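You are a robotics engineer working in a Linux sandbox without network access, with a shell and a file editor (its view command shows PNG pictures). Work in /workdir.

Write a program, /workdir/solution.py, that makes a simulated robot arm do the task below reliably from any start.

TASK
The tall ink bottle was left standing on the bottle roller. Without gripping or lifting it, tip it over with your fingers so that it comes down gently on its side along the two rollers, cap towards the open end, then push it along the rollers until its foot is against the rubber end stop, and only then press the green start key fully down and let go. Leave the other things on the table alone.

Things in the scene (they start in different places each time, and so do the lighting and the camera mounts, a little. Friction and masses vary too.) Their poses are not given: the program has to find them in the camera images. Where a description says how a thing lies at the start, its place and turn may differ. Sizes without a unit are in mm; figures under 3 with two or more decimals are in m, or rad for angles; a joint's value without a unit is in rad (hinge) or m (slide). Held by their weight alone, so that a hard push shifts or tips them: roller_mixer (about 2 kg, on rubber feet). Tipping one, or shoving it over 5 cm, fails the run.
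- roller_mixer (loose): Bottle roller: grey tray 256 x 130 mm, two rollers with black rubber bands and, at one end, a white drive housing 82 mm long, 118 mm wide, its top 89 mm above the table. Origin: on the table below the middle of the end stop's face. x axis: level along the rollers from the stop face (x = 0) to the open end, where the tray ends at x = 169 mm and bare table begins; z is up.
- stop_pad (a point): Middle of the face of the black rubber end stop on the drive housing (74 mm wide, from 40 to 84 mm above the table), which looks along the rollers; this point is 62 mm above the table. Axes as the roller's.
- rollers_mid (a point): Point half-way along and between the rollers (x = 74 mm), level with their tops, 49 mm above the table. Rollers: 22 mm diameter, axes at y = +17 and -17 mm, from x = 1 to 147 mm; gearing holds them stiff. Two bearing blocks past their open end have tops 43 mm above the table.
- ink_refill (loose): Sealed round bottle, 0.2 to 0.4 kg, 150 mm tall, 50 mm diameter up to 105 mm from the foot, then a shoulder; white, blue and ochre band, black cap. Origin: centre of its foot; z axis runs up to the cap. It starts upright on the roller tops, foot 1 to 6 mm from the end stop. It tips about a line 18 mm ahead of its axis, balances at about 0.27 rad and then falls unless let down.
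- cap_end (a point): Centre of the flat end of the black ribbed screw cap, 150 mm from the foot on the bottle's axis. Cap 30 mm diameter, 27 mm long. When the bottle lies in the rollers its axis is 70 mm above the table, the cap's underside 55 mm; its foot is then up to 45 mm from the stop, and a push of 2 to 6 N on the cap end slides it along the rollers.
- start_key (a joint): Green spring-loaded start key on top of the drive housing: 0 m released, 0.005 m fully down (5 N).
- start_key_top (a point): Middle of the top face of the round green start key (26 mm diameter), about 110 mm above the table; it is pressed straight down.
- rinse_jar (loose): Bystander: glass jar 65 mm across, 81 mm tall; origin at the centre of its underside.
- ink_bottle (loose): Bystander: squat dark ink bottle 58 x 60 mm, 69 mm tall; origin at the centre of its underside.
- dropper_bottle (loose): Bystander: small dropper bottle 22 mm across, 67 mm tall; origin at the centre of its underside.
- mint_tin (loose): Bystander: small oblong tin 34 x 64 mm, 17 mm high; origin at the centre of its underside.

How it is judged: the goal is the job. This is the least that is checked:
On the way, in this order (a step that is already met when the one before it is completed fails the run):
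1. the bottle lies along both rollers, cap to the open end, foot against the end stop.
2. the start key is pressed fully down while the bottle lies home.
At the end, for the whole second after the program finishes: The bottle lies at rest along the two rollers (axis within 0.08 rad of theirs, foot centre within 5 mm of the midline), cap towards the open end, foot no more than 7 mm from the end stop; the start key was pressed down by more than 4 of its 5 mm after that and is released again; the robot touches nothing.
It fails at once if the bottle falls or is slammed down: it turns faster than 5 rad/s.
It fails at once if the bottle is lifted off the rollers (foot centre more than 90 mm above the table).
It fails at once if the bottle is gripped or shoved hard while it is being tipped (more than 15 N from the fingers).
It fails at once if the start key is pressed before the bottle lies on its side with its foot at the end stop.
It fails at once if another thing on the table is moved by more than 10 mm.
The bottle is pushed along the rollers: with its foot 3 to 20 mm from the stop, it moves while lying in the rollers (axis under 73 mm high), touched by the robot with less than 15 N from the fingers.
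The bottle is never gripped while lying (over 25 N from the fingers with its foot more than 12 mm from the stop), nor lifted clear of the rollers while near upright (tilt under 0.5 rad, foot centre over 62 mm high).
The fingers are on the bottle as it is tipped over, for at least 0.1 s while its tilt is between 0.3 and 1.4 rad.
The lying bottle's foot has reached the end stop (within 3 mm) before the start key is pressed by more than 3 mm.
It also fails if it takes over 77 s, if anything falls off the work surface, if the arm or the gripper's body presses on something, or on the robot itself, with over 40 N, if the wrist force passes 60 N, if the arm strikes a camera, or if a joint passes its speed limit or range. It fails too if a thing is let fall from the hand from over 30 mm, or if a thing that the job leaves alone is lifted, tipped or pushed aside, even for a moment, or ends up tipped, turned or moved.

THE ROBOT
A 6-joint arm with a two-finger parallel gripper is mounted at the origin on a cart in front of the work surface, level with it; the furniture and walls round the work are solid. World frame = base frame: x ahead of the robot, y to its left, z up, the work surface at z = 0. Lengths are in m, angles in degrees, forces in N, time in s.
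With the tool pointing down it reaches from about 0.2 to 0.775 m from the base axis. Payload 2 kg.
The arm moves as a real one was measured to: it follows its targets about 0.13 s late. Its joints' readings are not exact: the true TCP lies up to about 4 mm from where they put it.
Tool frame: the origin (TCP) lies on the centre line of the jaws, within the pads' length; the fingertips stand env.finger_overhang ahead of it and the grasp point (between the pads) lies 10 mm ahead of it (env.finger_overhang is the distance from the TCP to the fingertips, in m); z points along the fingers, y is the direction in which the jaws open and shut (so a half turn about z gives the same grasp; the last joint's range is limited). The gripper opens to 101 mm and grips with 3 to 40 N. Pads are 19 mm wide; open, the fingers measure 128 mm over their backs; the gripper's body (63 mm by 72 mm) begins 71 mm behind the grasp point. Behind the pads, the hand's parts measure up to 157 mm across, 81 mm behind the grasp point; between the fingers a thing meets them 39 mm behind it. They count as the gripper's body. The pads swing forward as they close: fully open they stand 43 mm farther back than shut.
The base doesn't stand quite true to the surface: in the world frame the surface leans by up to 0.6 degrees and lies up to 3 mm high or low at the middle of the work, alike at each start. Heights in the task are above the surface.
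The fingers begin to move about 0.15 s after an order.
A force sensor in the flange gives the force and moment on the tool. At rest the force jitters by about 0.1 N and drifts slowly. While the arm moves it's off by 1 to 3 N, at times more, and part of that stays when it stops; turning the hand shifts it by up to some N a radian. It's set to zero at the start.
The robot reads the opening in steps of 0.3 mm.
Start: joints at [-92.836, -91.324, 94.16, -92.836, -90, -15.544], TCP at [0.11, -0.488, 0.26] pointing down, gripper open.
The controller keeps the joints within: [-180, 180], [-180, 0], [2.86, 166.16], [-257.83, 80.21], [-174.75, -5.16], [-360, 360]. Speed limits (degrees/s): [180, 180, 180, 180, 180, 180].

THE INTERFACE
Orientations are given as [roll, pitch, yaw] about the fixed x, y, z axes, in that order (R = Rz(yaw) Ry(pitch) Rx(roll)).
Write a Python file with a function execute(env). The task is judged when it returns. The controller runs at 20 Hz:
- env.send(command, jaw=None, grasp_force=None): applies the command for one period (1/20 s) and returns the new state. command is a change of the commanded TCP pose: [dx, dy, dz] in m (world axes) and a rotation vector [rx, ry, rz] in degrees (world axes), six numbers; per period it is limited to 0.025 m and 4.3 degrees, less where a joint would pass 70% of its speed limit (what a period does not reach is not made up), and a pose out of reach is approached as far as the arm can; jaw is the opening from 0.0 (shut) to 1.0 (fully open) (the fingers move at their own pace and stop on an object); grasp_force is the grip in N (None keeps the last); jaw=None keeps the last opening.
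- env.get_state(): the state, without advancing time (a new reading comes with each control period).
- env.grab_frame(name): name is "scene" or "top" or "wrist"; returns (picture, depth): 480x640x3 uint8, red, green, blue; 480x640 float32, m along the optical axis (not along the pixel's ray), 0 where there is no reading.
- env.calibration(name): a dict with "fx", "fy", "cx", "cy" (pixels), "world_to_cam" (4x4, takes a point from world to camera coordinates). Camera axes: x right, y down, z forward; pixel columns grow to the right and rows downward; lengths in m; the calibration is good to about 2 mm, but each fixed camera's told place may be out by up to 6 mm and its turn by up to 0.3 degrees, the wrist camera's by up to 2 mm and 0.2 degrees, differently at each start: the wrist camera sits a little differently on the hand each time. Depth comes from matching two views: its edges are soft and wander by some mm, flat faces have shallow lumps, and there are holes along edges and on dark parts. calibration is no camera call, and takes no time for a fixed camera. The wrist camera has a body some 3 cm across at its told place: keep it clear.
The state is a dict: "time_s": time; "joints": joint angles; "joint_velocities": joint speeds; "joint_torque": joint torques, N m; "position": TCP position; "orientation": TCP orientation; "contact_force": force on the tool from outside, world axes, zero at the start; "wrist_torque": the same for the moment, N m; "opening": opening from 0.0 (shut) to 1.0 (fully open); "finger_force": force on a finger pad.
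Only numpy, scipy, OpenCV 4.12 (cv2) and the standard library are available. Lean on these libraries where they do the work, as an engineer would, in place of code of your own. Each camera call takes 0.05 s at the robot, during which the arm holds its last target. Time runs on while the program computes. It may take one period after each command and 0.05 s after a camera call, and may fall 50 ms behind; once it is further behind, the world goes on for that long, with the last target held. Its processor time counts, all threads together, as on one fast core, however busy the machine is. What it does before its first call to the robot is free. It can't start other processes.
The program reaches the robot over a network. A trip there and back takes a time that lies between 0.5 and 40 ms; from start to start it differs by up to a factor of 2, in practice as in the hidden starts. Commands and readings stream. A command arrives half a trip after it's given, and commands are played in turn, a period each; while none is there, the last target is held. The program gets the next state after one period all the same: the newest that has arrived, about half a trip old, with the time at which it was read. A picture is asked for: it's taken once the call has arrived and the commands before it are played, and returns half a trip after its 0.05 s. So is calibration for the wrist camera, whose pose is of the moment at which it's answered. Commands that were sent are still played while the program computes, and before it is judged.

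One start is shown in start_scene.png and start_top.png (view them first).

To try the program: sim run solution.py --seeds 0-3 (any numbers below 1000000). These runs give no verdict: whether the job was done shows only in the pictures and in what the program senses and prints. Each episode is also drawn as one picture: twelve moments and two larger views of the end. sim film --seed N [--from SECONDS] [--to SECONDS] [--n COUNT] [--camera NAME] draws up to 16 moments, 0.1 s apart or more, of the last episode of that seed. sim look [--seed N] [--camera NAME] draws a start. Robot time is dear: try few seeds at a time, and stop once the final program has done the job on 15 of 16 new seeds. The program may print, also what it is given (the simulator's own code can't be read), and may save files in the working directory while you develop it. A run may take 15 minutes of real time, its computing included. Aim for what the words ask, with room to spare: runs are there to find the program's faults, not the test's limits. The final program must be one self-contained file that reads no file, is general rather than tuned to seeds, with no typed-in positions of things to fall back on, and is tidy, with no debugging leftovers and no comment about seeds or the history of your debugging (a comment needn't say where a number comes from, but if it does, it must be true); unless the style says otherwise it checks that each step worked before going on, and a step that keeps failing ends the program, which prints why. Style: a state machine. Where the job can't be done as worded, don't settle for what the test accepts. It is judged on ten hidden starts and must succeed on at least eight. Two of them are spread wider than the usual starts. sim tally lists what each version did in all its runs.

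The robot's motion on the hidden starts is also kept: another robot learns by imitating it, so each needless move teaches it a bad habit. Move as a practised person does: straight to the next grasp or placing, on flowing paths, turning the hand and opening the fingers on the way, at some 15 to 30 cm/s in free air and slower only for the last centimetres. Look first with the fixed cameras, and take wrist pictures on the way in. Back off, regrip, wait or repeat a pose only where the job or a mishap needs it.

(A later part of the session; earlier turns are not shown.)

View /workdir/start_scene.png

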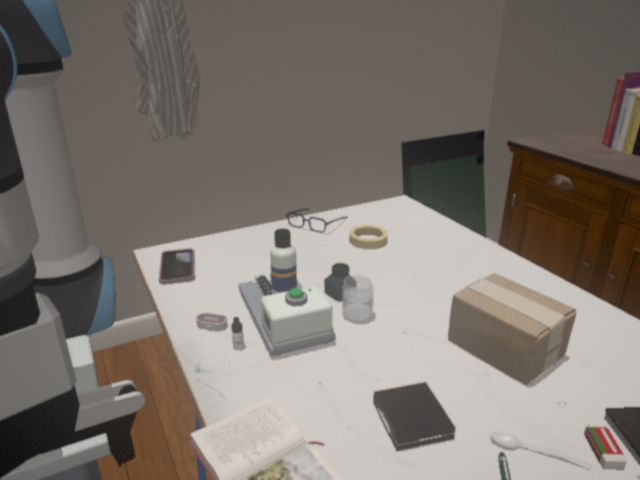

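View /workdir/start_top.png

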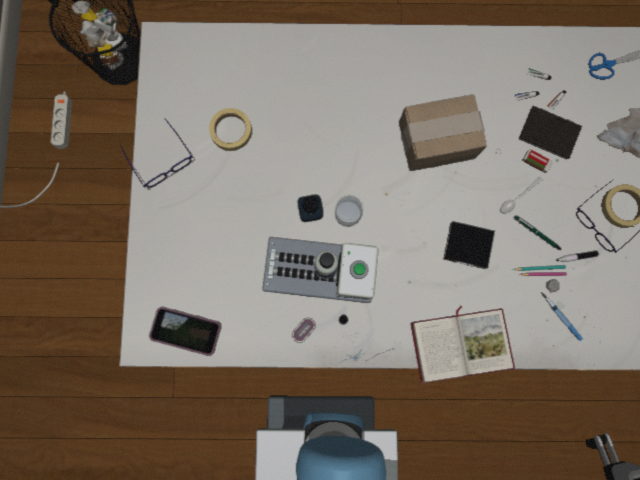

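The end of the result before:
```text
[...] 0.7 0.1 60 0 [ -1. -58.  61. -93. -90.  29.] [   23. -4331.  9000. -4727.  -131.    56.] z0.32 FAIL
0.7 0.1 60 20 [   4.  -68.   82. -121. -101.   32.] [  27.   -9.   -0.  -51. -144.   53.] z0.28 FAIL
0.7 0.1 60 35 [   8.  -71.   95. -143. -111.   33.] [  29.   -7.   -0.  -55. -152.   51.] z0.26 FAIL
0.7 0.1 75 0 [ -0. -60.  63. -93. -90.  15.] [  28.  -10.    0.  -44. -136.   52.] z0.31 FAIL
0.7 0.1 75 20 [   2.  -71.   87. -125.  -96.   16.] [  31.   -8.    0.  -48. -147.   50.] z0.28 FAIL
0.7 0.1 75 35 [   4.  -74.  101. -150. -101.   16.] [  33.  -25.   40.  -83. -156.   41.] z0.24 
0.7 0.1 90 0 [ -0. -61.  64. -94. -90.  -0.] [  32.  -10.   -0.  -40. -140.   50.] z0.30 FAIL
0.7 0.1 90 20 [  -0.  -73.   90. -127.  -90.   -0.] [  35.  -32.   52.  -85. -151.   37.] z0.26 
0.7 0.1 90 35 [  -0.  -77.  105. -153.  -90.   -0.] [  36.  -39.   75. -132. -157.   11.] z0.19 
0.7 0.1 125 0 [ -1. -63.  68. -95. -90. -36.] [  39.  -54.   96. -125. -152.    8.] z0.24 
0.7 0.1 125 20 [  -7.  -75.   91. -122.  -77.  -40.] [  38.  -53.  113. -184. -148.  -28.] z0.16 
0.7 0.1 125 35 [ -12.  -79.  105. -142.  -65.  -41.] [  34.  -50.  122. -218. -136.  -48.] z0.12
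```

```bash
cd /workdir; cat > solution.py <<'E'
"""Lay the ink bottle down on the bottle roller, push it home and press the start key.

The jaws straddle the cap loosely, one finger behind it and one ahead. The rear finger
nudges the bottle past its balance; the cap then leans on the front finger, which lets it
down. That finger slips out and pushes the cap end, and the shut fingers press the key.

Lengths are in m, angles in rad, forces in N. "Roller frame": origin on the table below
the end stop, x along the rollers to the open end, z normal to the table.
"""
from collections import Counter, namedtuple

import cv2
import numpy as np
from scipy.interpolate import BPoly
from scipy.spatial.transform import Rotation, Slerp

# Roller, in its own frame.
KEY_TOP = np.array([-0.047, 0.0, 0.110])
KEY_RADIUS = 0.013
KEY_TRAVEL = 0.005
ROLLER_TOP = 0.049
ROLLER_RADIUS = 0.011
ROLLER_Y = 0.017

# Bottle.
BOTTLE_LENGTH = 0.150
BODY_RADIUS = 0.025
CAP_RADIUS = 0.015
STANDING_X = (0.026, 0.031)     # where its axis can stand
LYING_Z = 0.070                 # height of its axis when it lies in the rollers
PIVOT = LYING_Z - ROLLER_TOP    # mean distance from its axis to the line it tips about

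# Robot.
PERIOD = 0.05
MAX_GAP = 0.101
PAD_HALF_WIDTH = 0.0095
FINGER_LINK = 0.055             # the pads swing on links of this length
WRIST_BEHIND_TCP = 0.308
WRIST_REACH = 0.82              # wrist's distance from the base axis with the elbow still bent

# Motion.
FREE_SPEED = 0.28
TURN_SPEED = 1.0
LOOK_HEIGHT = 0.270             # TCP height for the wrist picture
PAD_OVERLAP = 0.015             # the cap's rim rests this far from the fingertip
SLACK = 0.008                   # play left between the cap and the jaws
HAND_TILT = np.radians(64)      # the hand's tilt once the bottle lies
MAX_TRIES = 3

Pose = namedtuple("Pose", "position rotation")
View = namedtuple("View", "picture depth calibration")


class StepFailed(Exception):
    """A step did not work. `retry` is the state to go on from, None if there is none."""

    def __init__(self, reason, retry=None):
        super().__init__(reason)
        self.retry = retry


def to_world(frame, points):
    return frame.rotation.apply(points) + frame.position


def to_local(frame, points):
    return (points - frame.position) @ frame.rotation.as_matrix()


# ---------------------------------------------------------------- perception

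def take_view(env, camera):
    calibration = env.calibration(camera)
    return View(*env.grab_frame(camera), calibration)


def pixel_rays(view, rows, cols):
    """The camera's place and the pixels' rays (per unit of depth) in the world."""
    cal = view.calibration
    camera = np.linalg.inv(cal["world_to_cam"])
    rays = np.column_stack([(cols - cal["cx"]) / cal["fx"], (rows - cal["cy"]) / cal["fy"],
                            np.ones(len(rows))])
    return camera[:3, 3], rays @ camera[:3, :3].T


def pixel_points(view, rows, cols):
    eye, rays = pixel_rays(view, rows, cols)
    depth = view.depth[rows, cols]
    return (eye + rays * depth[:, None])[depth > 0]


def point_cloud(view, stride=3):
    rows, cols = np.mgrid[:view.depth.shape[0]:stride, :view.depth.shape[1]:stride]
    return pixel_points(view, rows.ravel(), cols.ravel())


def fit_table(cloud, near):
    """A frame lying in the table top below the point `near`, or None."""
    points = cloud[::3] - [near[0], near[1], 0.0]
    points = points[(np.abs(points[:, 2]) < 0.018) & (np.hypot(*points[:, :2].T) < 0.3)]
    if len(points) < 200:
        return None
    design = np.column_stack([points[:, :2], np.ones(len(points))])
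    plane = np.array([0.0, 0.0, np.median(points[:, 2])])
    for tolerance in (0.007, 0.004, 0.003):
        flat = np.abs(design @ plane - points[:, 2]) < tolerance
        plane = np.linalg.lstsq(design[flat], points[flat, 2], rcond=None)[0]
    return Pose(np.array([near[0], near[1], plane[2]]),
                Rotation.from_rotvec([plane[1], -plane[0], 0.0]))


def key_candidates(view, cloud):
    """Yield a table frame below each green patch of the key's size and height."""
    green = cv2.inRange(cv2.cvtColor(view.picture, cv2.COLOR_RGB2HSV), (48, 70, 35), (90, 255, 255))
    green = cv2.morphologyEx(green, cv2.MORPH_OPEN, np.ones((3, 3), np.uint8))
    count, labels, stats, _ = cv2.connectedComponentsWithStats(green)
    for label in range(1, count):
        if stats[label, cv2.CC_STAT_AREA] < 40:
            continue
        rows, cols = np.nonzero(labels == label)
        points = pixel_points(view, rows, cols)
        if len(points) < 10 or abs(np.median(points[:, 2]) - KEY_TOP[2]) > 0.025:
            continue
        table = fit_table(cloud, np.median(points, axis=0))
        if table is None:
            continue
        # Colour edges are sharper than depth edges: cut the rays at the key's height.
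        eye, rays = pixel_rays(view, rows, cols)
        eye, rays = to_local(table, eye), table.rotation.inv().apply(rays)
        disc = (eye + rays * (KEY_TOP[2] - eye[2]) / rays[:, 2:])[:, :2]
        if abs(np.sqrt(2 * disc.var(axis=0).sum()) - KEY_RADIUS) < 0.005:
            yield Pose(to_world(table, [*disc.mean(axis=0), 0.0]), table.rotation)


def roller_match(points, yaws, tolerance):
    """For each yaw about the key, how many points lie on the tray, rollers or housing."""
    cos, sin = np.cos(yaws)[:, None], np.sin(yaws)[:, None]
    x = cos * points[:, 0] + sin * points[:, 1] + KEY_TOP[0]
    y = np.abs(cos * points[:, 1] - sin * points[:, 0])
    z = points[:, 2]

    def beyond(value, low, high):
        return (value - np.clip(value, low, high)) ** 2

    tray = beyond(x, -0.087, 0.169) + beyond(y, 0.0, 0.064) + (z - 0.024) ** 2
    housing = beyond(x, -0.087, -0.005) + beyond(y, 0.0, 0.058) + (z - 0.089) ** 2
    from_axis = np.sqrt((y - ROLLER_Y) ** 2 + (z - ROLLER_TOP + ROLLER_RADIUS) ** 2)
    rollers = beyond(x, 0.001, 0.147) + (from_axis - ROLLER_RADIUS) ** 2
    squared_distance = np.minimum(np.minimum(tray, housing), rollers)
    return np.maximum(1 - squared_distance / tolerance ** 2, 0).sum(axis=1)


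def find_roller(view, cloud):
    """The roller's frame, or None if it is not in view."""
    for table in key_candidates(view, cloud):
        points = to_local(table, cloud)
        points = points[(points[:, 2] > 0.018) & (points[:, 2] < 0.095)
                        & (np.hypot(*points[:, :2].T) < 0.23)]
        yaw = 0.0
        for span, steps, tolerance, samples in ((np.pi, 73, 0.008, 500), (0.1, 21, 0.005, 1500),
                                                (0.02, 17, 0.004, 4000)):
            yaws = yaw + np.linspace(-span, span, steps)
            sample = points[::len(points) // samples + 1]
            match = roller_match(sample, yaws, tolerance)
            yaw = yaws[match.argmax()]
        if match.max() > max(0.2 * len(sample), 60):
            rotation = table.rotation * Rotation.from_euler("z", yaw)
            return Pose(table.position - rotation.apply([KEY_TOP[0], 0.0, 0.0]), rotation)
    return None


def find_standing_bottle(points):
    """(x, y) of the upright bottle's axis from points in the roller frame, or None."""
    offset = points - [np.mean(STANDING_X), 0.0, ROLLER_TOP + BOTTLE_LENGTH]
    cap = points[(np.abs(offset[:, 2]) < 0.006) & (np.hypot(*offset[:, :2].T) < 0.028)]
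    if len(cap) < 30:
        return None
    face = cap[cap[:, 2] > np.median(cap[:, 2]) - 0.002, :2]
    centre, radius = cv2.minEnclosingCircle((face * 1000).astype(np.float32))
    return np.array(centre) / 1000 if abs(radius / 1000 - CAP_RADIUS) < 0.005 else None


# ---------------------------------------------------------------- motion

def progress(duration, ramp):
    """Shares of a path, one per period: `duration` at full pace, eased in and out over `ramp`."""
    count = int(np.ceil((max(duration, ramp) + ramp) / PERIOD))
    time = (np.arange(count) + 0.5) * PERIOD
    pace = np.sin(np.pi / 2 * np.minimum(np.minimum(time, time[::-1]) / ramp, 1.0)) ** 2
    return np.cumsum(pace) / pace.sum()


class Arm:
    """Streams absolute poses to the controller and keeps its latest readings."""

    def __init__(self, env):
        self.env = env
        self.state = env.get_state()
        self.target = self.pose
        self.forces = [self.state["contact_force"]]

    @property
    def pose(self):
        return Pose(np.array(self.state["position"]),
                    Rotation.from_euler("xyz", self.state["orientation"], degrees=True))

    def force(self, samples=1):
        return np.mean(self.forces[-samples:], axis=0)

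    def fingertip(self, gap):
        """How far the fingertips stand ahead of the TCP at a jaw gap."""
        swing = FINGER_LINK - np.sqrt(FINGER_LINK ** 2 - (gap / 2 + 0.003) ** 2)
        return self.env.finger_overhang - swing

    def step(self, pose, gap=None):
        turn = (pose.rotation * self.target.rotation.inv()).as_rotvec(degrees=True)
        self.state = self.env.send(np.r_[pose.position - self.target.position, turn],
                                   jaw=None if gap is None else gap / MAX_GAP)
        self.target = pose
        self.forces.append(self.state["contact_force"])

    def path(self, goal, via=(), speed=FREE_SPEED, ramp=0.4):
        """Poses, one per period, on a Bezier curve to `goal` drawn towards the `via` points."""
        curve = BPoly(np.array([self.target.position, *via, goal.position])[:, None], [0, 1])
        knots = np.linspace(0, 1, 100)
        length = np.r_[0, np.cumsum(np.linalg.norm(np.diff(curve(knots), axis=0), axis=1))]
        turn = (goal.rotation * self.target.rotation.inv()).magnitude()
        shares = np.minimum(progress(max(length[-1] / speed, turn / TURN_SPEED), ramp), 1.0)
        positions = curve(np.interp(shares * length[-1], length, knots))
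        rotations = Slerp([0, 1], Rotation.concatenate([self.target.rotation, goal.rotation]))(shares)
        return [Pose(position, rotations[i]) for i, position in enumerate(positions)]

    def move(self, goal, gap=None, **options):
        for pose in self.path(goal, **options):
            self.step(pose, gap)


# ---------------------------------------------------------------- the job

class Job:
    """The state machine: each state is a method that returns the next state."""

    def __init__(self, env):
        self.env = env
        self.arm = Arm(env)
        self.roller = None                                  # the roller's frame
        self.bottle = np.array([np.mean(STANDING_X), 0.0])  # where the bottle stands in it
        self.lean = 0.0                                     # the hand's final lean to the base

    def run(self):
        failures = Counter()
        state = self.survey
        while state is not None:
            try:
                state = state()
            except StepFailed as failure:
                name = state.__name__
                failures[name] += 1
                state = failure.retry if failures[name] < MAX_TRIES else None
                print(f"{name}: {failure}; {'trying again' if state else 'giving up'}")

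    # Hand poses

    def hand_pose(self, place, tool_point=(0.0, 0.0, 0.0), share=0.0):
        """The pose with `tool_point` at `place` (roller frame), at a share of the full tilt.

        The jaws open along the rollers, the front finger on the tool's -y side. The lean
        turns the hand about the jaws' direction, so it leaves the pads' planes as they are.
        """
        rotation = (self.roller.rotation
                    * Rotation.from_euler("xy", [-share * self.lean, share * HAND_TILT])
                    * Rotation.from_euler("xz", [np.pi, -np.pi / 2]))
        return Pose(to_world(self.roller, place) - rotation.apply(tool_point), rotation)

    def cradle(self, tilt):
        """Hand pose and jaw gap that put the front pad at the cap's rim at a bottle tilt."""
        share = min(tilt / (np.pi / 2), 1.0)
        pivot = np.array([self.bottle[0] + PIVOT, self.bottle[1] * (1 - share), ROLLER_TOP])
        rim = pivot + Rotation.from_euler("y", tilt).apply([CAP_RADIUS - PIVOT, 0.0, BOTTLE_LENGTH])
        skew = max(share, 0.0) * (np.pi / 2 - HAND_TILT)
        gap = 2 * CAP_RADIUS / np.cos(skew) + PAD_OVERLAP * np.tan(skew) + SLACK
        return self.hand_pose(rim, [0.0, -gap / 2, self.arm.fingertip(gap) - PAD_OVERLAP], share), gap

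    def choose_lean(self):
        """Lean the hand towards the base just enough to keep the lying cap within reach."""
        for self.lean in np.radians(np.arange(0, 41, 5)):
            pose, _ = self.cradle(np.pi / 2)
            wrist = to_world(pose, [0.0, 0.0, -WRIST_BEHIND_TCP - 0.025])
            if np.hypot(*wrist[:2]) < WRIST_REACH:
                return

    # States

    def survey(self):
        """Find the roller with the fixed cameras."""
        for camera in ("top", "scene"):
            view = take_view(self.env, camera)
            self.roller = find_roller(view, point_cloud(view))
            if self.roller is not None:
                return self.approach
        raise StepFailed("the roller is not in the fixed cameras' pictures", self.survey)

    def approach(self):
        """Swing over the bottle, setting the jaws on the way."""
        goal = self.hand_pose([*self.bottle, LOOK_HEIGHT])
        self.arm.move(goal, 2 * CAP_RADIUS + SLACK, via=[goal.position + [0, 0, 0.06]], ramp=0.5)
        return self.measure

    def measure(self):
        """Place the roller and the bottle exactly with the wrist camera."""
        view = take_view(self.env, "wrist")
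        cloud = point_cloud(view)
        roller = find_roller(view, cloud)
        if roller is None:
            raise StepFailed("the roller is not in the wrist picture", self.measure)
        bottle = find_standing_bottle(to_local(roller, cloud))
        if bottle is None:
            raise StepFailed("no bottle stands by the end stop", self.measure)
        print(to_local(self.roller, roller.position), (roller.rotation*self.roller.rotation.inv()).as_rotvec(degrees=True), bottle)
        self.roller, self.bottle = roller, bottle
        self.choose_lean()
        return self.straddle

    def straddle(self):
        pose, gap = self.cradle(SLACK / 2 / BOTTLE_LENGTH)
        self.arm.move(pose, gap, speed=0.12)
        return self.tip

    def tip(self):
        a = SLACK / 2 / BOTTLE_LENGTH
        tilts = np.linspace(a, np.pi / 2 + 0.03, 200)
        rate = np.interp(tilts, [0, 0.4, 0.7, 1.3, 1.5], [0.3, 0.3, 0.7, 0.7, 0.3])
        time = np.r_[0, np.cumsum(np.diff(tilts) / rate[1:])]
        for tilt in np.interp(progress(time[-1], 0.25) * time[-1], time, tilts):
            self.arm.step(*self.cradle(tilt))
        take_view(self.env, "wrist")
        _, gap = self.cradle(np.pi / 2)
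        tool = [0, -gap / 2, self.arm.fingertip(gap)]
        x = self.bottle[0] + PIVOT + BOTTLE_LENGTH
        goal = self.hand_pose([x + 0.006, 0, LYING_Z], tool, 1.0)
        self.arm.move(goal, via=[self.arm.target.position + self.roller.rotation.apply([0.034, 0, 0.008])], speed=0.1, ramp=0.25)
        take_view(self.env, "wrist"); take_view(self.env, "top")
        f0 = self.arm.force(3); ax = self.roller.rotation.apply([1, 0, 0])
        x += 0.006
        while x > 0.145 and (self.arm.force() - f0) @ ax < 9:
            x -= PERIOD * np.interp(x, [0.154, 0.165], [0.006, 0.04])
            self.arm.step(self.hand_pose([x, 0, LYING_Z], tool, 1.0))
        self.arm.move(self.hand_pose([x + 0.01, 0, LYING_Z], tool, 1.0), ramp=0.15)
        take_view(self.env, "wrist")
        tool = [0, 0, self.arm.fingertip(0)]
        goal = self.hand_pose(KEY_TOP + [0, 0, 0.006], tool)
        self.arm.move(goal, 0, via=[self.arm.target.position + self.roller.rotation.apply([0.03, 0, 0.1]), goal.position + [0, 0, 0.07]])
        f0 = self.arm.force(2); z = 0.006
        while z > -0.009 and (self.arm.force() - f0)[2] < 8:
            z -= PERIOD * 0.008
            self.arm.step(self.hand_pose(KEY_TOP + [0, 0, z], tool))
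        self.arm.move(self.hand_pose(KEY_TOP + [0, 0, 0.05], tool), ramp=0.25)
        take_view(self.env, "wrist")


def execute(env):
    Job(env).run()
E
cat > devtail.py <<'E'

import pickle
class Spy:
    def __init__(s,env): s.e=env; s.log=[]; s.views=[]; s.finger_overhang=env.finger_overhang; s.job=None
    def get_state(s): return s.e.get_state()
    def calibration(s,n): s.c=s.e.calibration(n); return s.c
    def grab_frame(s,n): f=s.e.grab_frame(n); s.views.append((n,len(s.log),f[0],f[1],s.c)); return f
    def send(s,c,**k): st=s.e.send(c,**k); s.log.append((st,s.job.arm.target.position+c[:3],k)); return st
def execute(env):
    s=Spy(env); j=s.job=Job(s); j.run()
    name='data/r_%d.pkl'%int(abs(s.views[0][4]['world_to_cam'][0][3])*1e6)
    print(name,j.roller.position.round(3),j.roller.rotation.as_euler('xyz',degrees=True).round(1),'lean',np.degrees(j.lean).round(),'bottle',(j.bottle*1e3).round(1))
    pickle.dump(dict(log=s.log,views=s.views,roller=tuple(j.roller),bottle=j.bottle),open(name,'wb'))
E
cat > show.py <<'E'
import pickle,sys,numpy as np
from solution import *
np.set_printoptions(suppress=True,precision=1,linewidth=200,floatmode='fixed')
d=pickle.load(open(sys.argv[1],'rb'));F=Pose(*d['roller']);t0,t1,k=map(float,sys.argv[2:5])
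f0=None
for s,c,_ in d['log'][::int(k)]:
    if not t0<=s['time_s']<=t1: continue
    R=Rotation.from_euler('xyz',s['orientation'],degrees=True);g=s['opening']*.101
    tip=.025-.055+np.sqrt(.055**2-(g/2+.003)**2)
    f=F.rotation.inv().apply(s['contact_force']);f0=f if f0 is None else f0
    print('%.2f'%s['time_s'],to_local(F,s['position']+R.apply([0,-g/2,tip]))*1e3,'F',f-f0,'g%.1f ff%.1f'%(g*1e3,s['finger_force']))
E
cat solution.py devtail.py > dev.py; sim run dev.py --seeds 8
```

```text
seed 8: ran (17.07 s)
  peaks (forces smoothed over 0.04 s; joint_speed as a share of its limit): {'wrist_N': 15.43, 'joint_speed': 0.38}
  printed:
    [-9.17739001e-05  1.50637632e-03 -2.18467598e-03] [-0.24113436  0.05111833  0.71649489] [ 0.02891178 -0.00042122]
    data/r_89300.pkl [ 0.528 -0.028  0.   ] [  0.4   0.3 112.4] lean 0.0 bottle [28.9 -0.4]
seed 8 drawn, picture: /workdir/pics/film_5_8.png
1 run
```

View /workdir/pics/film_5_8.png

```bash
cd /workdir; python3 show.py data/r_89300.pkl 2.8 20 1; cat > views.py <<'E'
import pickle,sys,cv2,numpy as np
r=[]
for f in sys.argv[1:]:
    d=pickle.load(open(f,'rb'));V=[v for v in d['views'] if v[0]=='wrist'][1:5]
    r.append(np.hstack([v[2][...,::-1] for v in V]));r.append(np.hstack([cv2.applyColorMap((np.clip((v[3]-.1)/.4,0,1)*255).astype('u1'),cv2.COLORMAP_TURBO) for v in V]))
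cv2.imwrite('m.png',np.vstack(r))
E
python3 views.py data/r_89300.pkl
```

View /workdir/m.png

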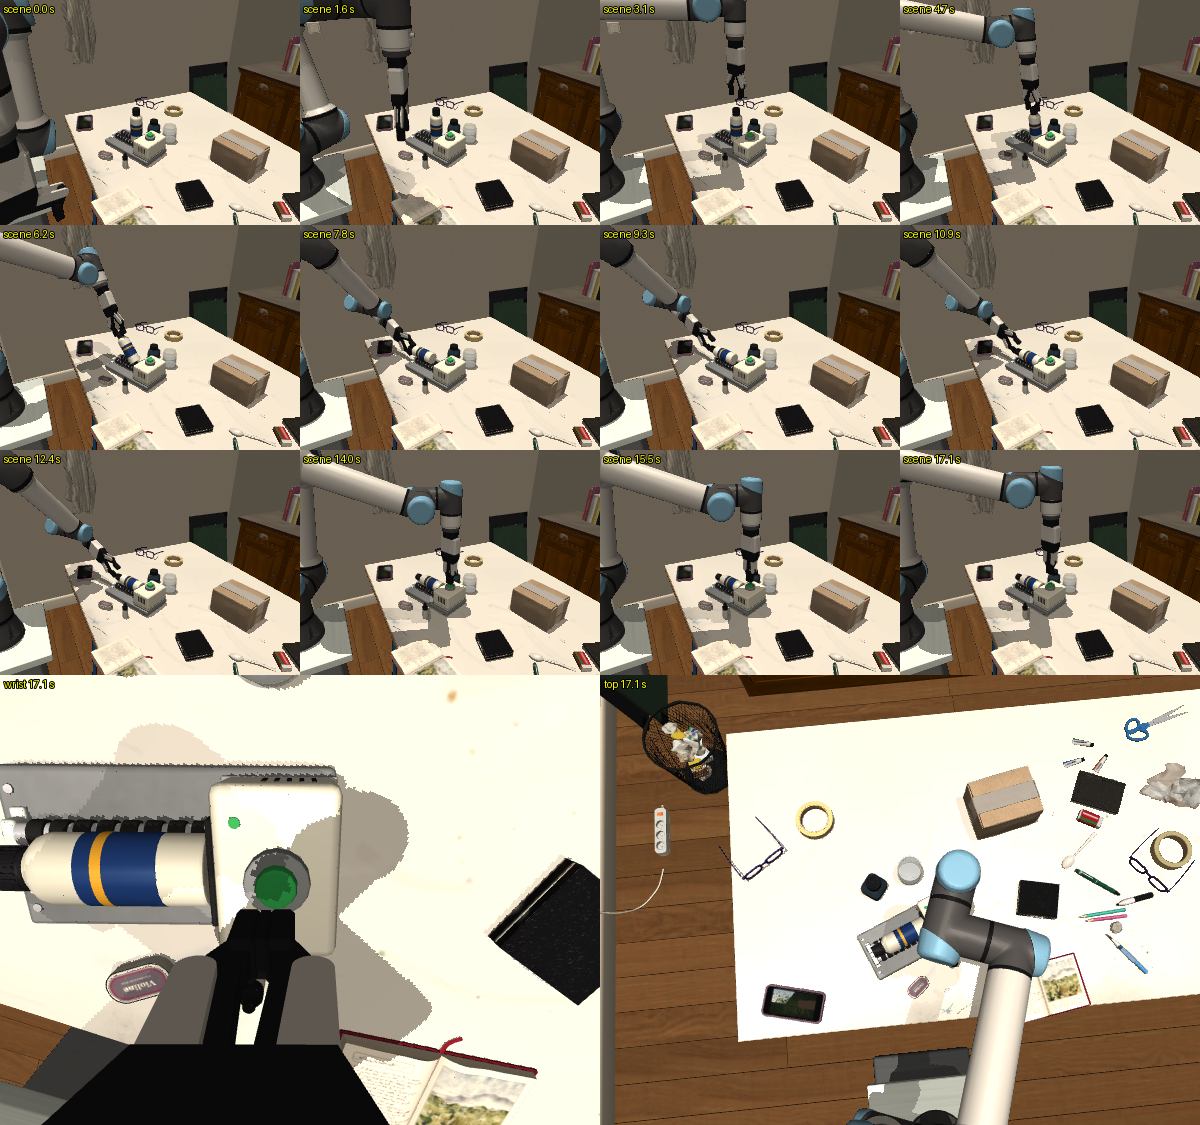

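```text
2.82 [ 42.5   5.3 261.8] F [0.0 0.0 0.0] g37.9 ff0.0
2.87 [ 44.5   2.0 258.3] F [ 0.5  1.0 -0.8] g37.9 ff0.0
2.92 [ 45.7   0.2 255.5] F [ 0.4  0.7 -0.4] g37.9 ff0.0
3.08 [ 46.6  -1.3 252.2] F [0.3 1.7 0.4] g37.9 ff0.0
3.12 [ 46.6  -1.4 252.1] F [0.5 1.3 0.3] g37.9 ff0.0
3.17 [ 46.6  -1.5 251.9] F [0.8 1.4 0.5] g37.9 ff0.0
3.23 [ 46.7  -1.5 251.7] F [0.1 1.2 0.6] g38.2 ff0.0
3.27 [ 46.7  -1.5 250.9] F [0.2 1.1 0.6] g38.2 ff0.0
3.33 [ 46.7  -1.5 249.3] F [0.1 0.8 0.7] g38.2 ff0.0
3.38 [ 46.7  -1.5 246.9] F [0.7 1.8 0.5] g38.2 ff0.0
3.42 [ 46.8  -1.5 243.5] F [0.5 1.5 1.0] g38.2 ff0.0
3.48 [ 46.8  -1.4 239.2] F [0.2 2.1 0.6] g38.2 ff0.0
3.52 [ 46.9  -1.3 234.2] F [ 1.1  0.9 -0.1] g38.2 ff0.0
3.58 [ 47.0  -1.2 228.9] F [0.7 1.8 0.6] g38.2 ff0.0
3.62 [ 47.1  -1.1 223.4] F [1.4 1.3 0.4] g38.2 ff0.0
3.67 [ 47.2  -1.0 217.8] F [0.6 0.2 0.5] g38.2 ff0.0
3.73 [ 47.2  -0.9 212.2] F [0.4 1.5 1.4] g38.2 ff0.0
3.77 [ 47.3  -0.8 206.6] F [-0.2  1.4  1.1] g38.2 ff0.0
3.83 [ 47.4  -0.7 201.2] F [ 0.0  0.6 -0.4] g38.2 ff0.0
3.88 [ 47.5  -0.6 196.4] F [-0.4  1.1 -0.5] g38.2 ff0.0
3.92 [ 47.6  -0.5 192.2] F [ 0.3  0.3 -0.6] g38.2 ff0.0
3.98 [ 47.7  -0.4 189.0] F [ 1.3  1.1 -0.5] g38.2 ff0.0
4.03 [ 47.7  -0.4 186.8] F [ 0.8  1.5 -0.0] g38.2 ff0.0
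4.08 [ 47.7  -0.4 185.5] F [0.9 2.3 0.4] g38.2 ff0.0
4.12 [ 47.7  -0.4 184.7] F [0.6 1.3 0.1] g38.2 ff0.0
4.17 [ 47.8  -0.4 184.4] F [ 0.5  1.7 -0.2] g38.2 ff0.0
4.22 [ 48.0  -0.4 184.2] F [0.7 1.1 0.7] g38.2 ff0.0
4.28 [ 48.6  -0.4 184.1] F [ 0.3  0.7 -0.1] g38.2 ff0.0
4.33 [ 49.7  -0.4 184.0] F [-0.4  1.2  0.2] g38.2 ff0.0
4.38 [ 51.2  -0.4 184.0] F [ 0.2  1.9 -0.4] g38.2 ff0.3
4.42 [ 53.0  -0.4 184.0] F [-0.3  1.5 -0.1] g38.2 ff0.1
4.47 [ 55.0  -0.4 183.9] F [-0.1  2.1  0.0] g38.2 ff0.1
4.53 [ 57.1  -0.4 183.9] F [0.2 1.5 0.1] g38.5 ff0.1
4.58 [ 59.1  -0.4 183.8] F [0.5 1.3 0.9] g38.5 ff0.1
4.62 [ 61.2  -0.4 183.6] F [-0.2  1.1  0.8] g38.5 ff0.1
4.67 [ 63.4  -0.4 183.4] F [0.5 0.7 1.2] g38.7 ff0.1
4.72 [ 65.4  -0.4 183.2] F [ 0.6  1.4 -0.3] g38.7 ff0.1
4.78 [ 67.5  -0.4 182.9] F [0.3 0.8 0.1] g38.7 ff0.1
4.83 [ 69.5  -0.4 182.6] F [0.5 0.8 0.6] g38.7 ff0.1
4.88 [ 71.7  -0.4 182.3] F [0.1 0.7 1.1] g39.0 ff0.1
4.92 [ 73.7  -0.4 182.0] F [1.2 1.1 1.0] g39.0 ff0.1
4.97 [ 75.7  -0.4 181.6] F [0.6 1.8 0.6] g39.0 ff0.1
5.03 [ 77.7  -0.4 181.2] F [-0.4  1.3  0.9] g39.0 ff0.1
5.08 [ 79.9  -0.4 180.7] F [0.6 1.5 0.4] g39.3 ff0.1
5.12 [ 81.9  -0.4 180.2] F [0.8 1.3 0.8] g39.3 ff0.1
5.17 [ 83.8  -0.4 179.7] F [0.2 1.8 0.9] g39.3 ff0.1
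5.22 [ 86.0  -0.3 179.2] F [0.5 0.7 1.3] g39.5 ff0.1
5.28 [ 87.9  -0.3 178.6] F [1.1 1.3 0.3] g39.5 ff0.0
5.33 [ 89.9  -0.3 178.0] F [0.4 1.6 0.6] g39.5 ff0.0
5.38 [ 91.8  -0.3 177.4] F [0.7 2.3 0.1] g39.5 ff0.0
5.42 [ 93.9  -0.3 176.7] F [0.7 1.0 1.3] g39.8 ff0.0
5.47 [ 95.9  -0.3 176.0] F [0.4 1.0 0.4] g39.8 ff0.0
5.53 [ 97.8  -0.3 175.3] F [0.1 1.3 0.6] g39.8 ff0.0
5.58 [100.0  -0.3 174.5] F [0.6 1.4 0.7] g40.1 ff0.0
5.62 [102.1  -0.3 173.6] F [0.9 0.9 1.2] g40.1 ff0.0
5.67 [104.3  -0.3 172.6] F [0.8 2.3 0.2] g40.1 ff0.0
5.72 [106.8  -0.3 171.6] F [1.0 1.2 0.7] g40.3 ff0.2
5.78 [109.2  -0.3 170.3] F [0.9 0.7 1.6] g40.3 ff0.1
5.83 [112.0  -0.3 169.0] F [1.4 0.5 1.2] g40.6 ff0.1
5.88 [114.8  -0.3 167.4] F [1.8 1.8 1.1] g40.6 ff0.1
5.92 [117.8  -0.3 165.8] F [1.1 0.9 1.0] g40.8 ff0.1
5.97 [120.9  -0.3 163.8] F [0.4 0.8 0.7] g40.8 ff0.1
6.03 [124.2  -0.2 161.7] F [0.4 1.3 0.6] g41.1 ff0.1
6.08 [127.7  -0.2 159.3] F [1.3 1.8 0.9] g41.4 ff0.1
6.12 [131.2  -0.2 156.7] F [1.1 1.5 1.5] g41.4 ff0.1
6.17 [134.9  -0.2 153.8] F [2.0 0.7 1.5] g41.6 ff0.2
6.22 [138.6  -0.2 150.7] F [1.8 1.1 1.8] g41.9 ff0.2
6.28 [142.3  -0.2 147.5] F [2.1 1.6 1.1] g42.2 ff0.2
6.33 [145.8  -0.1 144.1] F [3.6 0.4 1.2] g42.4 ff0.2
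6.38 [149.2  -0.1 140.6] F [2.8 0.9 0.9] g42.7 ff0.2
6.42 [152.4  -0.1 137.0] F [2.4 1.2 1.7] g42.7 ff0.2
6.47 [155.5  -0.1 133.3] F [1.8 1.2 2.3] g43.0 ff0.2
6.53 [158.5  -0.1 129.4] F [2.2 1.6 0.9] g43.2 ff0.3
6.58 [161.4  -0.1 125.5] F [2.9 0.6 0.7] g43.5 ff0.3
6.62 [164.1  -0.1 121.5] F [ 3.4 -0.1  2.0] g43.7 ff0.3
6.67 [166.7  -0.0 117.3] F [3.4 1.0 1.9] g44.0 ff0.3
6.72 [169.1  -0.0 113.1] F [2.8 0.5 2.1] g44.3 ff0.3
6.78 [171.4   0.0 108.8] F [2.7 1.2 2.4] g44.5 ff0.3
6.83 [173.5  -0.0 104.4] F [3.3 1.0 1.6] g44.8 ff0.3
6.88 [175.5   0.0  99.9] F [2.2 1.8 1.9] g45.1 ff0.3
6.92 [177.4   0.1  95.3] F [3.6 1.0 2.5] g45.6 ff0.3
6.97 [179.0   0.1  90.8] F [3.5 1.3 2.0] g45.9 ff0.3
7.03 [180.4   0.1  86.2] F [4.1 0.6 1.2] g46.1 ff0.3
7.08 [181.7   0.1  81.9] F [3.7 0.3 0.8] g46.4 ff0.3
7.12 [182.7   0.2  77.8] F [3.5 1.5 1.1] g46.6 ff0.3
7.17 [183.6   0.2  74.1] F [3.5 1.4 2.1] g46.9 ff0.3
7.22 [184.2   0.2  70.7] F [4.0 1.4 0.9] g47.2 ff0.3
7.28 [184.8   0.2  67.6] F [3.3 1.0 0.8] g47.4 ff0.3
7.33 [185.1   0.1  64.9] F [3.0 0.5 0.7] g47.4 ff0.3
7.38 [185.5   0.1  62.3] F [3.5 1.6 0.6] g47.7 ff0.3
7.42 [185.8   0.1  59.9] F [4.1 1.5 1.8] g48.0 ff0.3
7.47 [185.9   0.1  57.8] F [4.3 1.4 2.8] g48.0 ff0.3
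7.53 [186.1   0.1  55.6] F [3.7 1.3 2.7] g48.2 ff0.3
7.58 [186.2   0.1  53.5] F [4.6 0.7 1.7] g48.2 ff0.3
7.62 [186.3   0.1  51.4] F [4.1 1.2 1.6] g48.5 ff0.3
7.67 [186.4   0.1  49.3] F [4.9 1.4 2.4] g48.5 ff0.0
7.72 [186.6   0.0  47.3] F [5.2 1.3 1.8] g48.8 ff0.0
7.78 [186.6   0.0  45.9] F [4.7 1.2 2.0] g48.8 ff0.0
7.92 [186.6   0.0  44.1] F [3.5 1.2 2.8] g48.8 ff0.0
7.97 [186.6   0.0  44.0] F [3.9 1.3 3.0] g48.8 ff0.0
8.03 [186.7   0.0  44.0] F [3.7 1.2 2.6] g48.8 ff0.0
8.07 [187.3   0.1  44.1] F [3.5 1.1 2.2] g48.8 ff0.0
8.12 [188.7   0.1  44.4] F [3.8 1.5 1.9] g48.8 ff0.0
8.18 [191.1   0.1  45.1] F [3.4 1.8 1.9] g48.8 ff0.0
8.22 [194.4   0.1  46.2] F [3.3 1.6 1.5] g48.8 ff0.0
8.28 [198.1   0.0  47.7] F [4.4 0.9 1.6] g48.8 ff0.0
8.32 [201.9   0.0  49.8] F [3.8 0.5 1.1] g48.8 ff0.0
8.38 [205.3  -0.0  52.5] F [4.3 1.5 1.1] g48.8 ff0.0
8.43 [207.7  -0.1  56.0] F [5.5 1.3 1.2] g48.8 ff0.0
8.47 [208.6  -0.1  59.9] F [5.3 0.8 1.4] g48.8 ff0.0
8.53 [208.3  -0.2  63.5] F [5.1 1.7 2.3] g48.8 ff0.0
8.57 [207.6  -0.2  66.3] F [3.8 1.9 1.5] g48.8 ff0.0
8.80 [206.0  -0.0  69.9] F [4.5 1.0 1.7] g48.8 ff0.0
8.85 [205.8  -0.0  69.9] F [5.0 0.9 1.5] g48.8 ff0.0
8.90 [204.9  -0.1  70.0] F [5.8 0.6 1.3] g48.8 ff0.0
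8.95 [203.4  -0.0  70.0] F [4.7 0.5 1.9] g48.8 ff0.0
9.00 [201.7  -0.0  70.0] F [4.0 1.0 2.0] g48.8 ff0.0
9.05 [199.8  -0.0  70.0] F [4.7 1.1 1.7] g48.8 ff0.0
9.10 [197.9  -0.0  70.0] F [5.7 1.0 2.5] g48.8 ff0.8
9.15 [195.9  -0.1  70.0] F [6.5 0.6 2.5] g48.8 ff0.8
9.20 [193.9  -0.1  70.0] F [6.6 1.5 2.4] g48.8 ff0.8
9.25 [192.0  -0.1  70.0] F [7.8 1.6 2.2] g48.8 ff0.9
9.30 [190.0  -0.1  70.0] F [7.1 0.6 2.9] g48.8 ff0.9
9.35 [188.0  -0.1  70.0] F [7.1 0.6 2.6] g48.8 ff0.9
9.40 [186.0  -0.1  70.0] F [6.3 0.3 2.5] g48.8 ff0.9
9.45 [184.0  -0.1  70.0] F [6.9 1.6 2.4] g48.8 ff0.9
9.50 [182.0  -0.1  70.0] F [7.6 1.3 2.6] g48.8 ff0.9
9.55 [180.0  -0.1  70.0] F [7.7 1.0 2.0] g48.8 ff0.9
9.60 [178.0  -0.1  70.0] F [6.4 0.1 2.9] g48.8 ff0.9
9.65 [176.0  -0.1  70.0] F [6.5 1.4 3.1] g48.8 ff0.9
9.70 [174.0  -0.1  70.0] F [6.1 1.6 2.6] g48.8 ff0.9
9.75 [172.0  -0.1  70.0] F [6.0 0.5 2.6] g48.8 ff0.9
9.80 [170.0  -0.1  70.0] F [6.0 0.9 3.5] g48.8 ff0.9
9.85 [168.0  -0.1  70.0] F [6.5 1.1 2.4] g48.8 ff0.9
9.90 [166.0  -0.1  70.0] F [5.8 0.7 2.9] g48.8 ff0.9
9.95 [164.1  -0.1  70.0] F [6.3 0.7 3.2] g48.8 ff0.8
10.00 [162.3  -0.1  70.0] F [6.1 1.3 2.2] g48.8 ff0.8
10.05 [160.8  -0.0  70.0] F [6.5 1.5 2.5] g48.8 ff0.8
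10.10 [159.5  -0.1  70.0] F [6.9 1.3 2.8] g48.8 ff0.8
10.15 [158.4  -0.1  70.0] F [5.9 0.9 2.3] g48.8 ff0.8
10.20 [157.4  -0.1  70.0] F [5.9 0.7 2.9] g48.8 ff0.8
10.25 [156.6  -0.1  70.0] F [6.2 0.4 3.2] g48.8 ff0.8
10.30 [155.9  -0.1  70.0] F [6.0 0.7 2.6] g48.8 ff0.8
10.35 [155.3  -0.1  70.0] F [5.9 0.5 2.7] g48.8 ff0.8
10.40 [154.9  -0.1  70.0] F [6.2 1.0 2.3] g48.8 ff0.8
10.45 [154.4  -0.1  70.0] F [6.3 1.1 2.7] g48.8 ff0.8
10.50 [154.1  -0.1  70.0] F [6.4 0.8 2.4] g48.8 ff0.8
10.55 [153.8  -0.1  70.0] F [6.4 1.0 2.4] g48.8 ff0.8
10.60 [153.4  -0.1  70.0] F [6.2 0.6 2.9] g48.8 ff0.8
10.65 [153.1  -0.1  70.0] F [6.4 1.0 3.2] g48.8 ff0.8
10.70 [152.8  -0.1  70.0] F [6.5 0.8 2.8] g48.8 ff0.8
10.75 [152.5  -0.1  70.0] F [6.3 0.5 2.6] g48.8 ff0.8
10.80 [152.2  -0.1  70.0] F [6.4 0.5 2.9] g48.8 ff0.8
10.85 [151.9  -0.1  70.0] F [6.0 1.0 2.7] g48.8 ff0.8
10.90 [151.6  -0.1  70.0] F [5.9 0.6 2.2] g48.8 ff0.8
10.95 [151.3  -0.1  70.0] F [5.9 0.8 2.9] g48.8 ff0.8
11.00 [151.0  -0.1  70.0] F [6.5 0.8 2.9] g48.8 ff0.8
11.05 [150.7  -0.1  70.0] F [6.1 1.0 3.1] g48.8 ff0.8
11.10 [150.4  -0.1  70.0] F [6.3 0.7 2.3] g48.8 ff0.8
11.15 [150.1  -0.1  70.0] F [6.9 0.8 2.3] g48.8 ff0.8
11.20 [149.8  -0.1  70.0] F [6.9 0.9 2.3] g48.8 ff0.8
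11.25 [149.5  -0.1  70.0] F [6.7 0.7 2.4] g48.8 ff0.8
11.30 [149.2  -0.1  70.0] F [6.6 0.6 2.4] g48.8 ff0.8
11.35 [148.9  -0.1  70.0] F [6.5 0.8 2.2] g48.8 ff0.8
11.40 [148.6  -0.1  70.0] F [6.7 0.6 2.0] g48.8 ff0.8
11.45 [148.3  -0.1  70.0] F [7.0 1.0 1.8] g48.8 ff0.8
11.50 [148.0  -0.1  70.0] F [6.5 0.9 1.8] g48.8 ff0.8
11.55 [147.7  -0.1  70.0] F [6.0 1.2 2.0] g48.8 ff0.8
11.60 [147.4  -0.1  70.0] F [6.2 0.8 2.1] g48.8 ff0.8
11.65 [147.2  -0.1  70.0] F [9.2 0.7 2.5] g48.8 ff2.4
11.70 [147.0  -0.1  70.0] F [12.1  1.5  4.2] g48.8 ff4.0
11.75 [146.9  -0.1  69.9] F [15.5  1.7  4.9] g48.8 ff5.5
11.80 [146.7  -0.2  69.9] F [15.1  1.8  4.8] g48.8 ff5.3
11.85 [146.4  -0.2  69.9] F [15.1  1.7  4.7] g48.8 ff5.3
11.90 [146.6  -0.1  69.9] F [12.6  1.9  4.3] g48.8 ff4.1
11.95 [147.2  -0.1  70.0] F [3.5 1.0 2.3] g48.8 ff0.1
12.00 [148.8   0.0  70.0] F [4.1 1.3 2.1] g48.8 ff0.0
12.05 [151.1   0.0  69.9] F [3.8 1.0 1.4] g48.8 ff0.0
12.21 [155.1  -0.1  70.0] F [4.2 0.8 2.3] g48.8 ff0.0
12.26 [155.4  -0.0  70.0] F [3.7 0.7 2.8] g48.8 ff0.0
12.31 [155.5   0.0  70.1] F [3.9 0.7 2.1] g48.8 ff0.0
12.36 [154.8   0.1  71.3] F [3.4 0.7 1.9] g46.6 ff0.0
12.41 [152.8   0.2  74.8] F [3.0 2.0 0.4] g40.6 ff0.0
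12.46 [151.1   0.3  80.0] F [3.9 0.4 0.8] g34.3 ff0.0
12.51 [149.6   0.3  87.2] F [ 4.4  1.3 -0.0] g27.7 ff0.0
12.56 [147.6   0.3  96.3] F [5.5 1.0 0.0] g21.3 ff0.0
12.61 [144.3   0.3 106.8] F [5.4 1.4 0.6] g15.0 ff0.0
12.66 [139.0   0.3 118.0] F [5.5 1.7 1.9] g8.7 ff0.0
12.71 [131.6   0.3 128.8] F [5.1 1.5 1.6] g2.4 ff0.0
12.76 [123.7   0.4 137.1] F [5.2 0.5 2.2] g0.0 ff0.0
12.81 [115.3   0.4 143.4] F [4.1 0.9 3.1] g0.0 ff0.0
12.86 [106.0   0.5 148.5] F [2.2 0.5 2.7] g0.0 ff0.0
12.91 [ 96.1   0.5 152.6] F [3.7 0.4 0.7] g0.0 ff0.0
12.96 [ 85.7   0.5 155.9] F [2.4 0.6 1.7] g0.0 ff0.0
13.01 [ 75.1   0.5 158.3] F [1.3 1.6 1.3] g-0.0 ff0.0
13.06 [ 64.3   0.4 160.1] F [2.0 0.9 1.3] g-0.0 ff0.0
13.11 [ 53.4   0.4 161.2] F [2.7 0.3 1.4] g-0.0 ff0.0
13.16 [ 42.5   0.3 161.6] F [ 2.1 -0.6  1.8] g-0.0 ff0.0
13.21 [ 31.5   0.3 161.5] F [ 2.5  2.4 -0.0] g-0.0 ff0.0
13.26 [ 20.5   0.2 160.6] F [2.5 0.1 0.9] g-0.0 ff0.0
13.31 [  9.6   0.1 159.1] F [3.1 0.2 2.3] g-0.0 ff0.0
13.36 [ -1.1   0.1 156.8] F [2.4 1.1 0.6] g-0.0 ff0.0
13.41 [-11.7   0.0 153.6] F [1.2 1.9 2.2] g-0.0 ff0.0
13.46 [-21.6  -0.0 149.2] F [1.1 1.6 1.3] g-0.0 ff0.0
13.51 [-30.5  -0.0 143.7] F [-1.3  0.5  1.3] g-0.0 ff0.0
13.56 [-37.5   0.1 137.4] F [-1.0  0.5  0.4] g-0.0 ff0.0
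13.61 [-42.3   0.2 130.9] F [-0.7  0.5  0.7] g-0.0 ff0.0
13.66 [-45.0   0.3 125.2] F [0.3 1.3 0.2] g-0.0 ff0.0
13.71 [-46.3   0.3 121.0] F [-0.2  1.6 -1.1] g-0.0 ff0.0
13.76 [-46.9   0.3 118.4] F [0.5 0.7 0.1] g-0.0 ff0.0
13.81 [-47.1   0.2 117.0] F [0.9 0.0 0.1] g-0.0 ff0.0
13.86 [-47.1   0.2 116.2] F [0.6 0.9 0.3] g-0.0 ff0.0
13.91 [-47.1   0.1 115.7] F [0.9 0.6 0.5] g-0.0 ff0.0
13.96 [-47.1   0.0 115.2] F [0.8 1.2 0.2] g-0.0 ff0.0
14.01 [-47.0   0.0 114.8] F [ 0.8  1.0 -0.1] g-0.0 ff0.0
14.06 [-47.0   0.0 114.4] F [1.1 0.8 0.1] g-0.0 ff0.0
14.11 [-47.0   0.0 114.0] F [1.2 1.3 0.3] g-0.0 ff0.0
14.16 [-47.0   0.0 113.6] F [0.6 1.8 0.1] g-0.0 ff0.0
14.21 [-47.0   0.0 113.2] F [0.7 1.3 0.2] g-0.0 ff0.0
14.26 [-47.0  -0.0 112.8] F [0.6 1.1 0.3] g-0.0 ff0.0
14.31 [-47.0   0.0 112.4] F [0.4 1.2 0.2] g-0.0 ff0.0
14.36 [-47.0  -0.0 112.0] F [0.9 0.8 0.7] g-0.0 ff0.0
14.41 [-47.0  -0.0 111.6] F [ 0.3  0.7 -0.2] g-0.0 ff0.0
14.46 [-47.0  -0.0 111.2] F [0.5 0.6 0.2] g-0.0 ff0.0
14.51 [-47.0  -0.0 110.8] F [1.0 1.2 1.6] g0.0 ff0.7
14.56 [-47.0  -0.0 110.5] F [1.4 1.5 1.9] g0.0 ff0.8
14.61 [-47.0  -0.0 110.1] F [1.5 1.2 1.9] g0.0 ff1.0
14.66 [-47.0  -0.0 109.7] F [1.3 1.7 2.6] g0.0 ff1.1
14.71 [-47.0  -0.0 109.3] F [0.8 2.0 2.6] g0.0 ff1.2
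14.76 [-47.0  -0.0 108.9] F [0.9 1.6 2.8] g0.0 ff1.4
14.81 [-47.0  -0.0 108.6] F [1.5 1.9 2.8] g0.0 ff1.5
14.86 [-47.0  -0.0 108.2] F [1.5 2.4 3.0] g0.0 ff1.6
14.91 [-47.0  -0.0 107.8] F [1.9 2.9 2.9] g0.0 ff1.8
14.96 [-47.0  -0.0 107.4] F [1.5 2.6 3.9] g0.0 ff1.9
15.01 [-47.0  -0.0 107.0] F [1.8 2.9 4.5] g0.0 ff2.0
15.06 [-47.0  -0.0 106.6] F [2.1 2.9 4.6] g0.0 ff2.2
15.11 [-47.0  -0.0 106.3] F [1.8 2.8 4.8] g0.0 ff2.3
15.16 [-47.0  -0.1 105.9] F [2.1 3.0 8.0] g0.0 ff3.7
15.21 [-47.1  -0.1 105.7] F [ 3.7  5.1 13.5] g0.0 ff6.4
15.26 [-47.1  -0.1 105.6] F [ 4.4  5.9 16.6] g0.0 ff7.8
15.31 [-47.1  -0.1 105.8] F [ 3.7  5.1 10.4] g0.0 ff5.0
15.36 [-47.0   0.0 106.7] F [1.5 1.4 2.9] g0.0 ff2.1
15.41 [-46.9   0.0 109.9] F [ 0.7 -0.3  0.1] g0.0 ff1.0
15.46 [-46.8   0.1 115.6] F [ 0.5  1.5 -1.7] g-0.0 ff0.0
15.51 [-46.9   0.1 123.8] F [1.5 1.4 0.2] g-0.0 ff0.0
15.56 [-47.0  -0.0 133.3] F [ 0.6  0.3 -0.0] g-0.0 ff0.0
15.61 [-47.2  -0.2 142.5] F [1.5 0.9 0.1] g-0.0 ff0.0
15.66 [-47.3  -0.3 150.0] F [0.4 0.8 0.7] g-0.0 ff0.0
```

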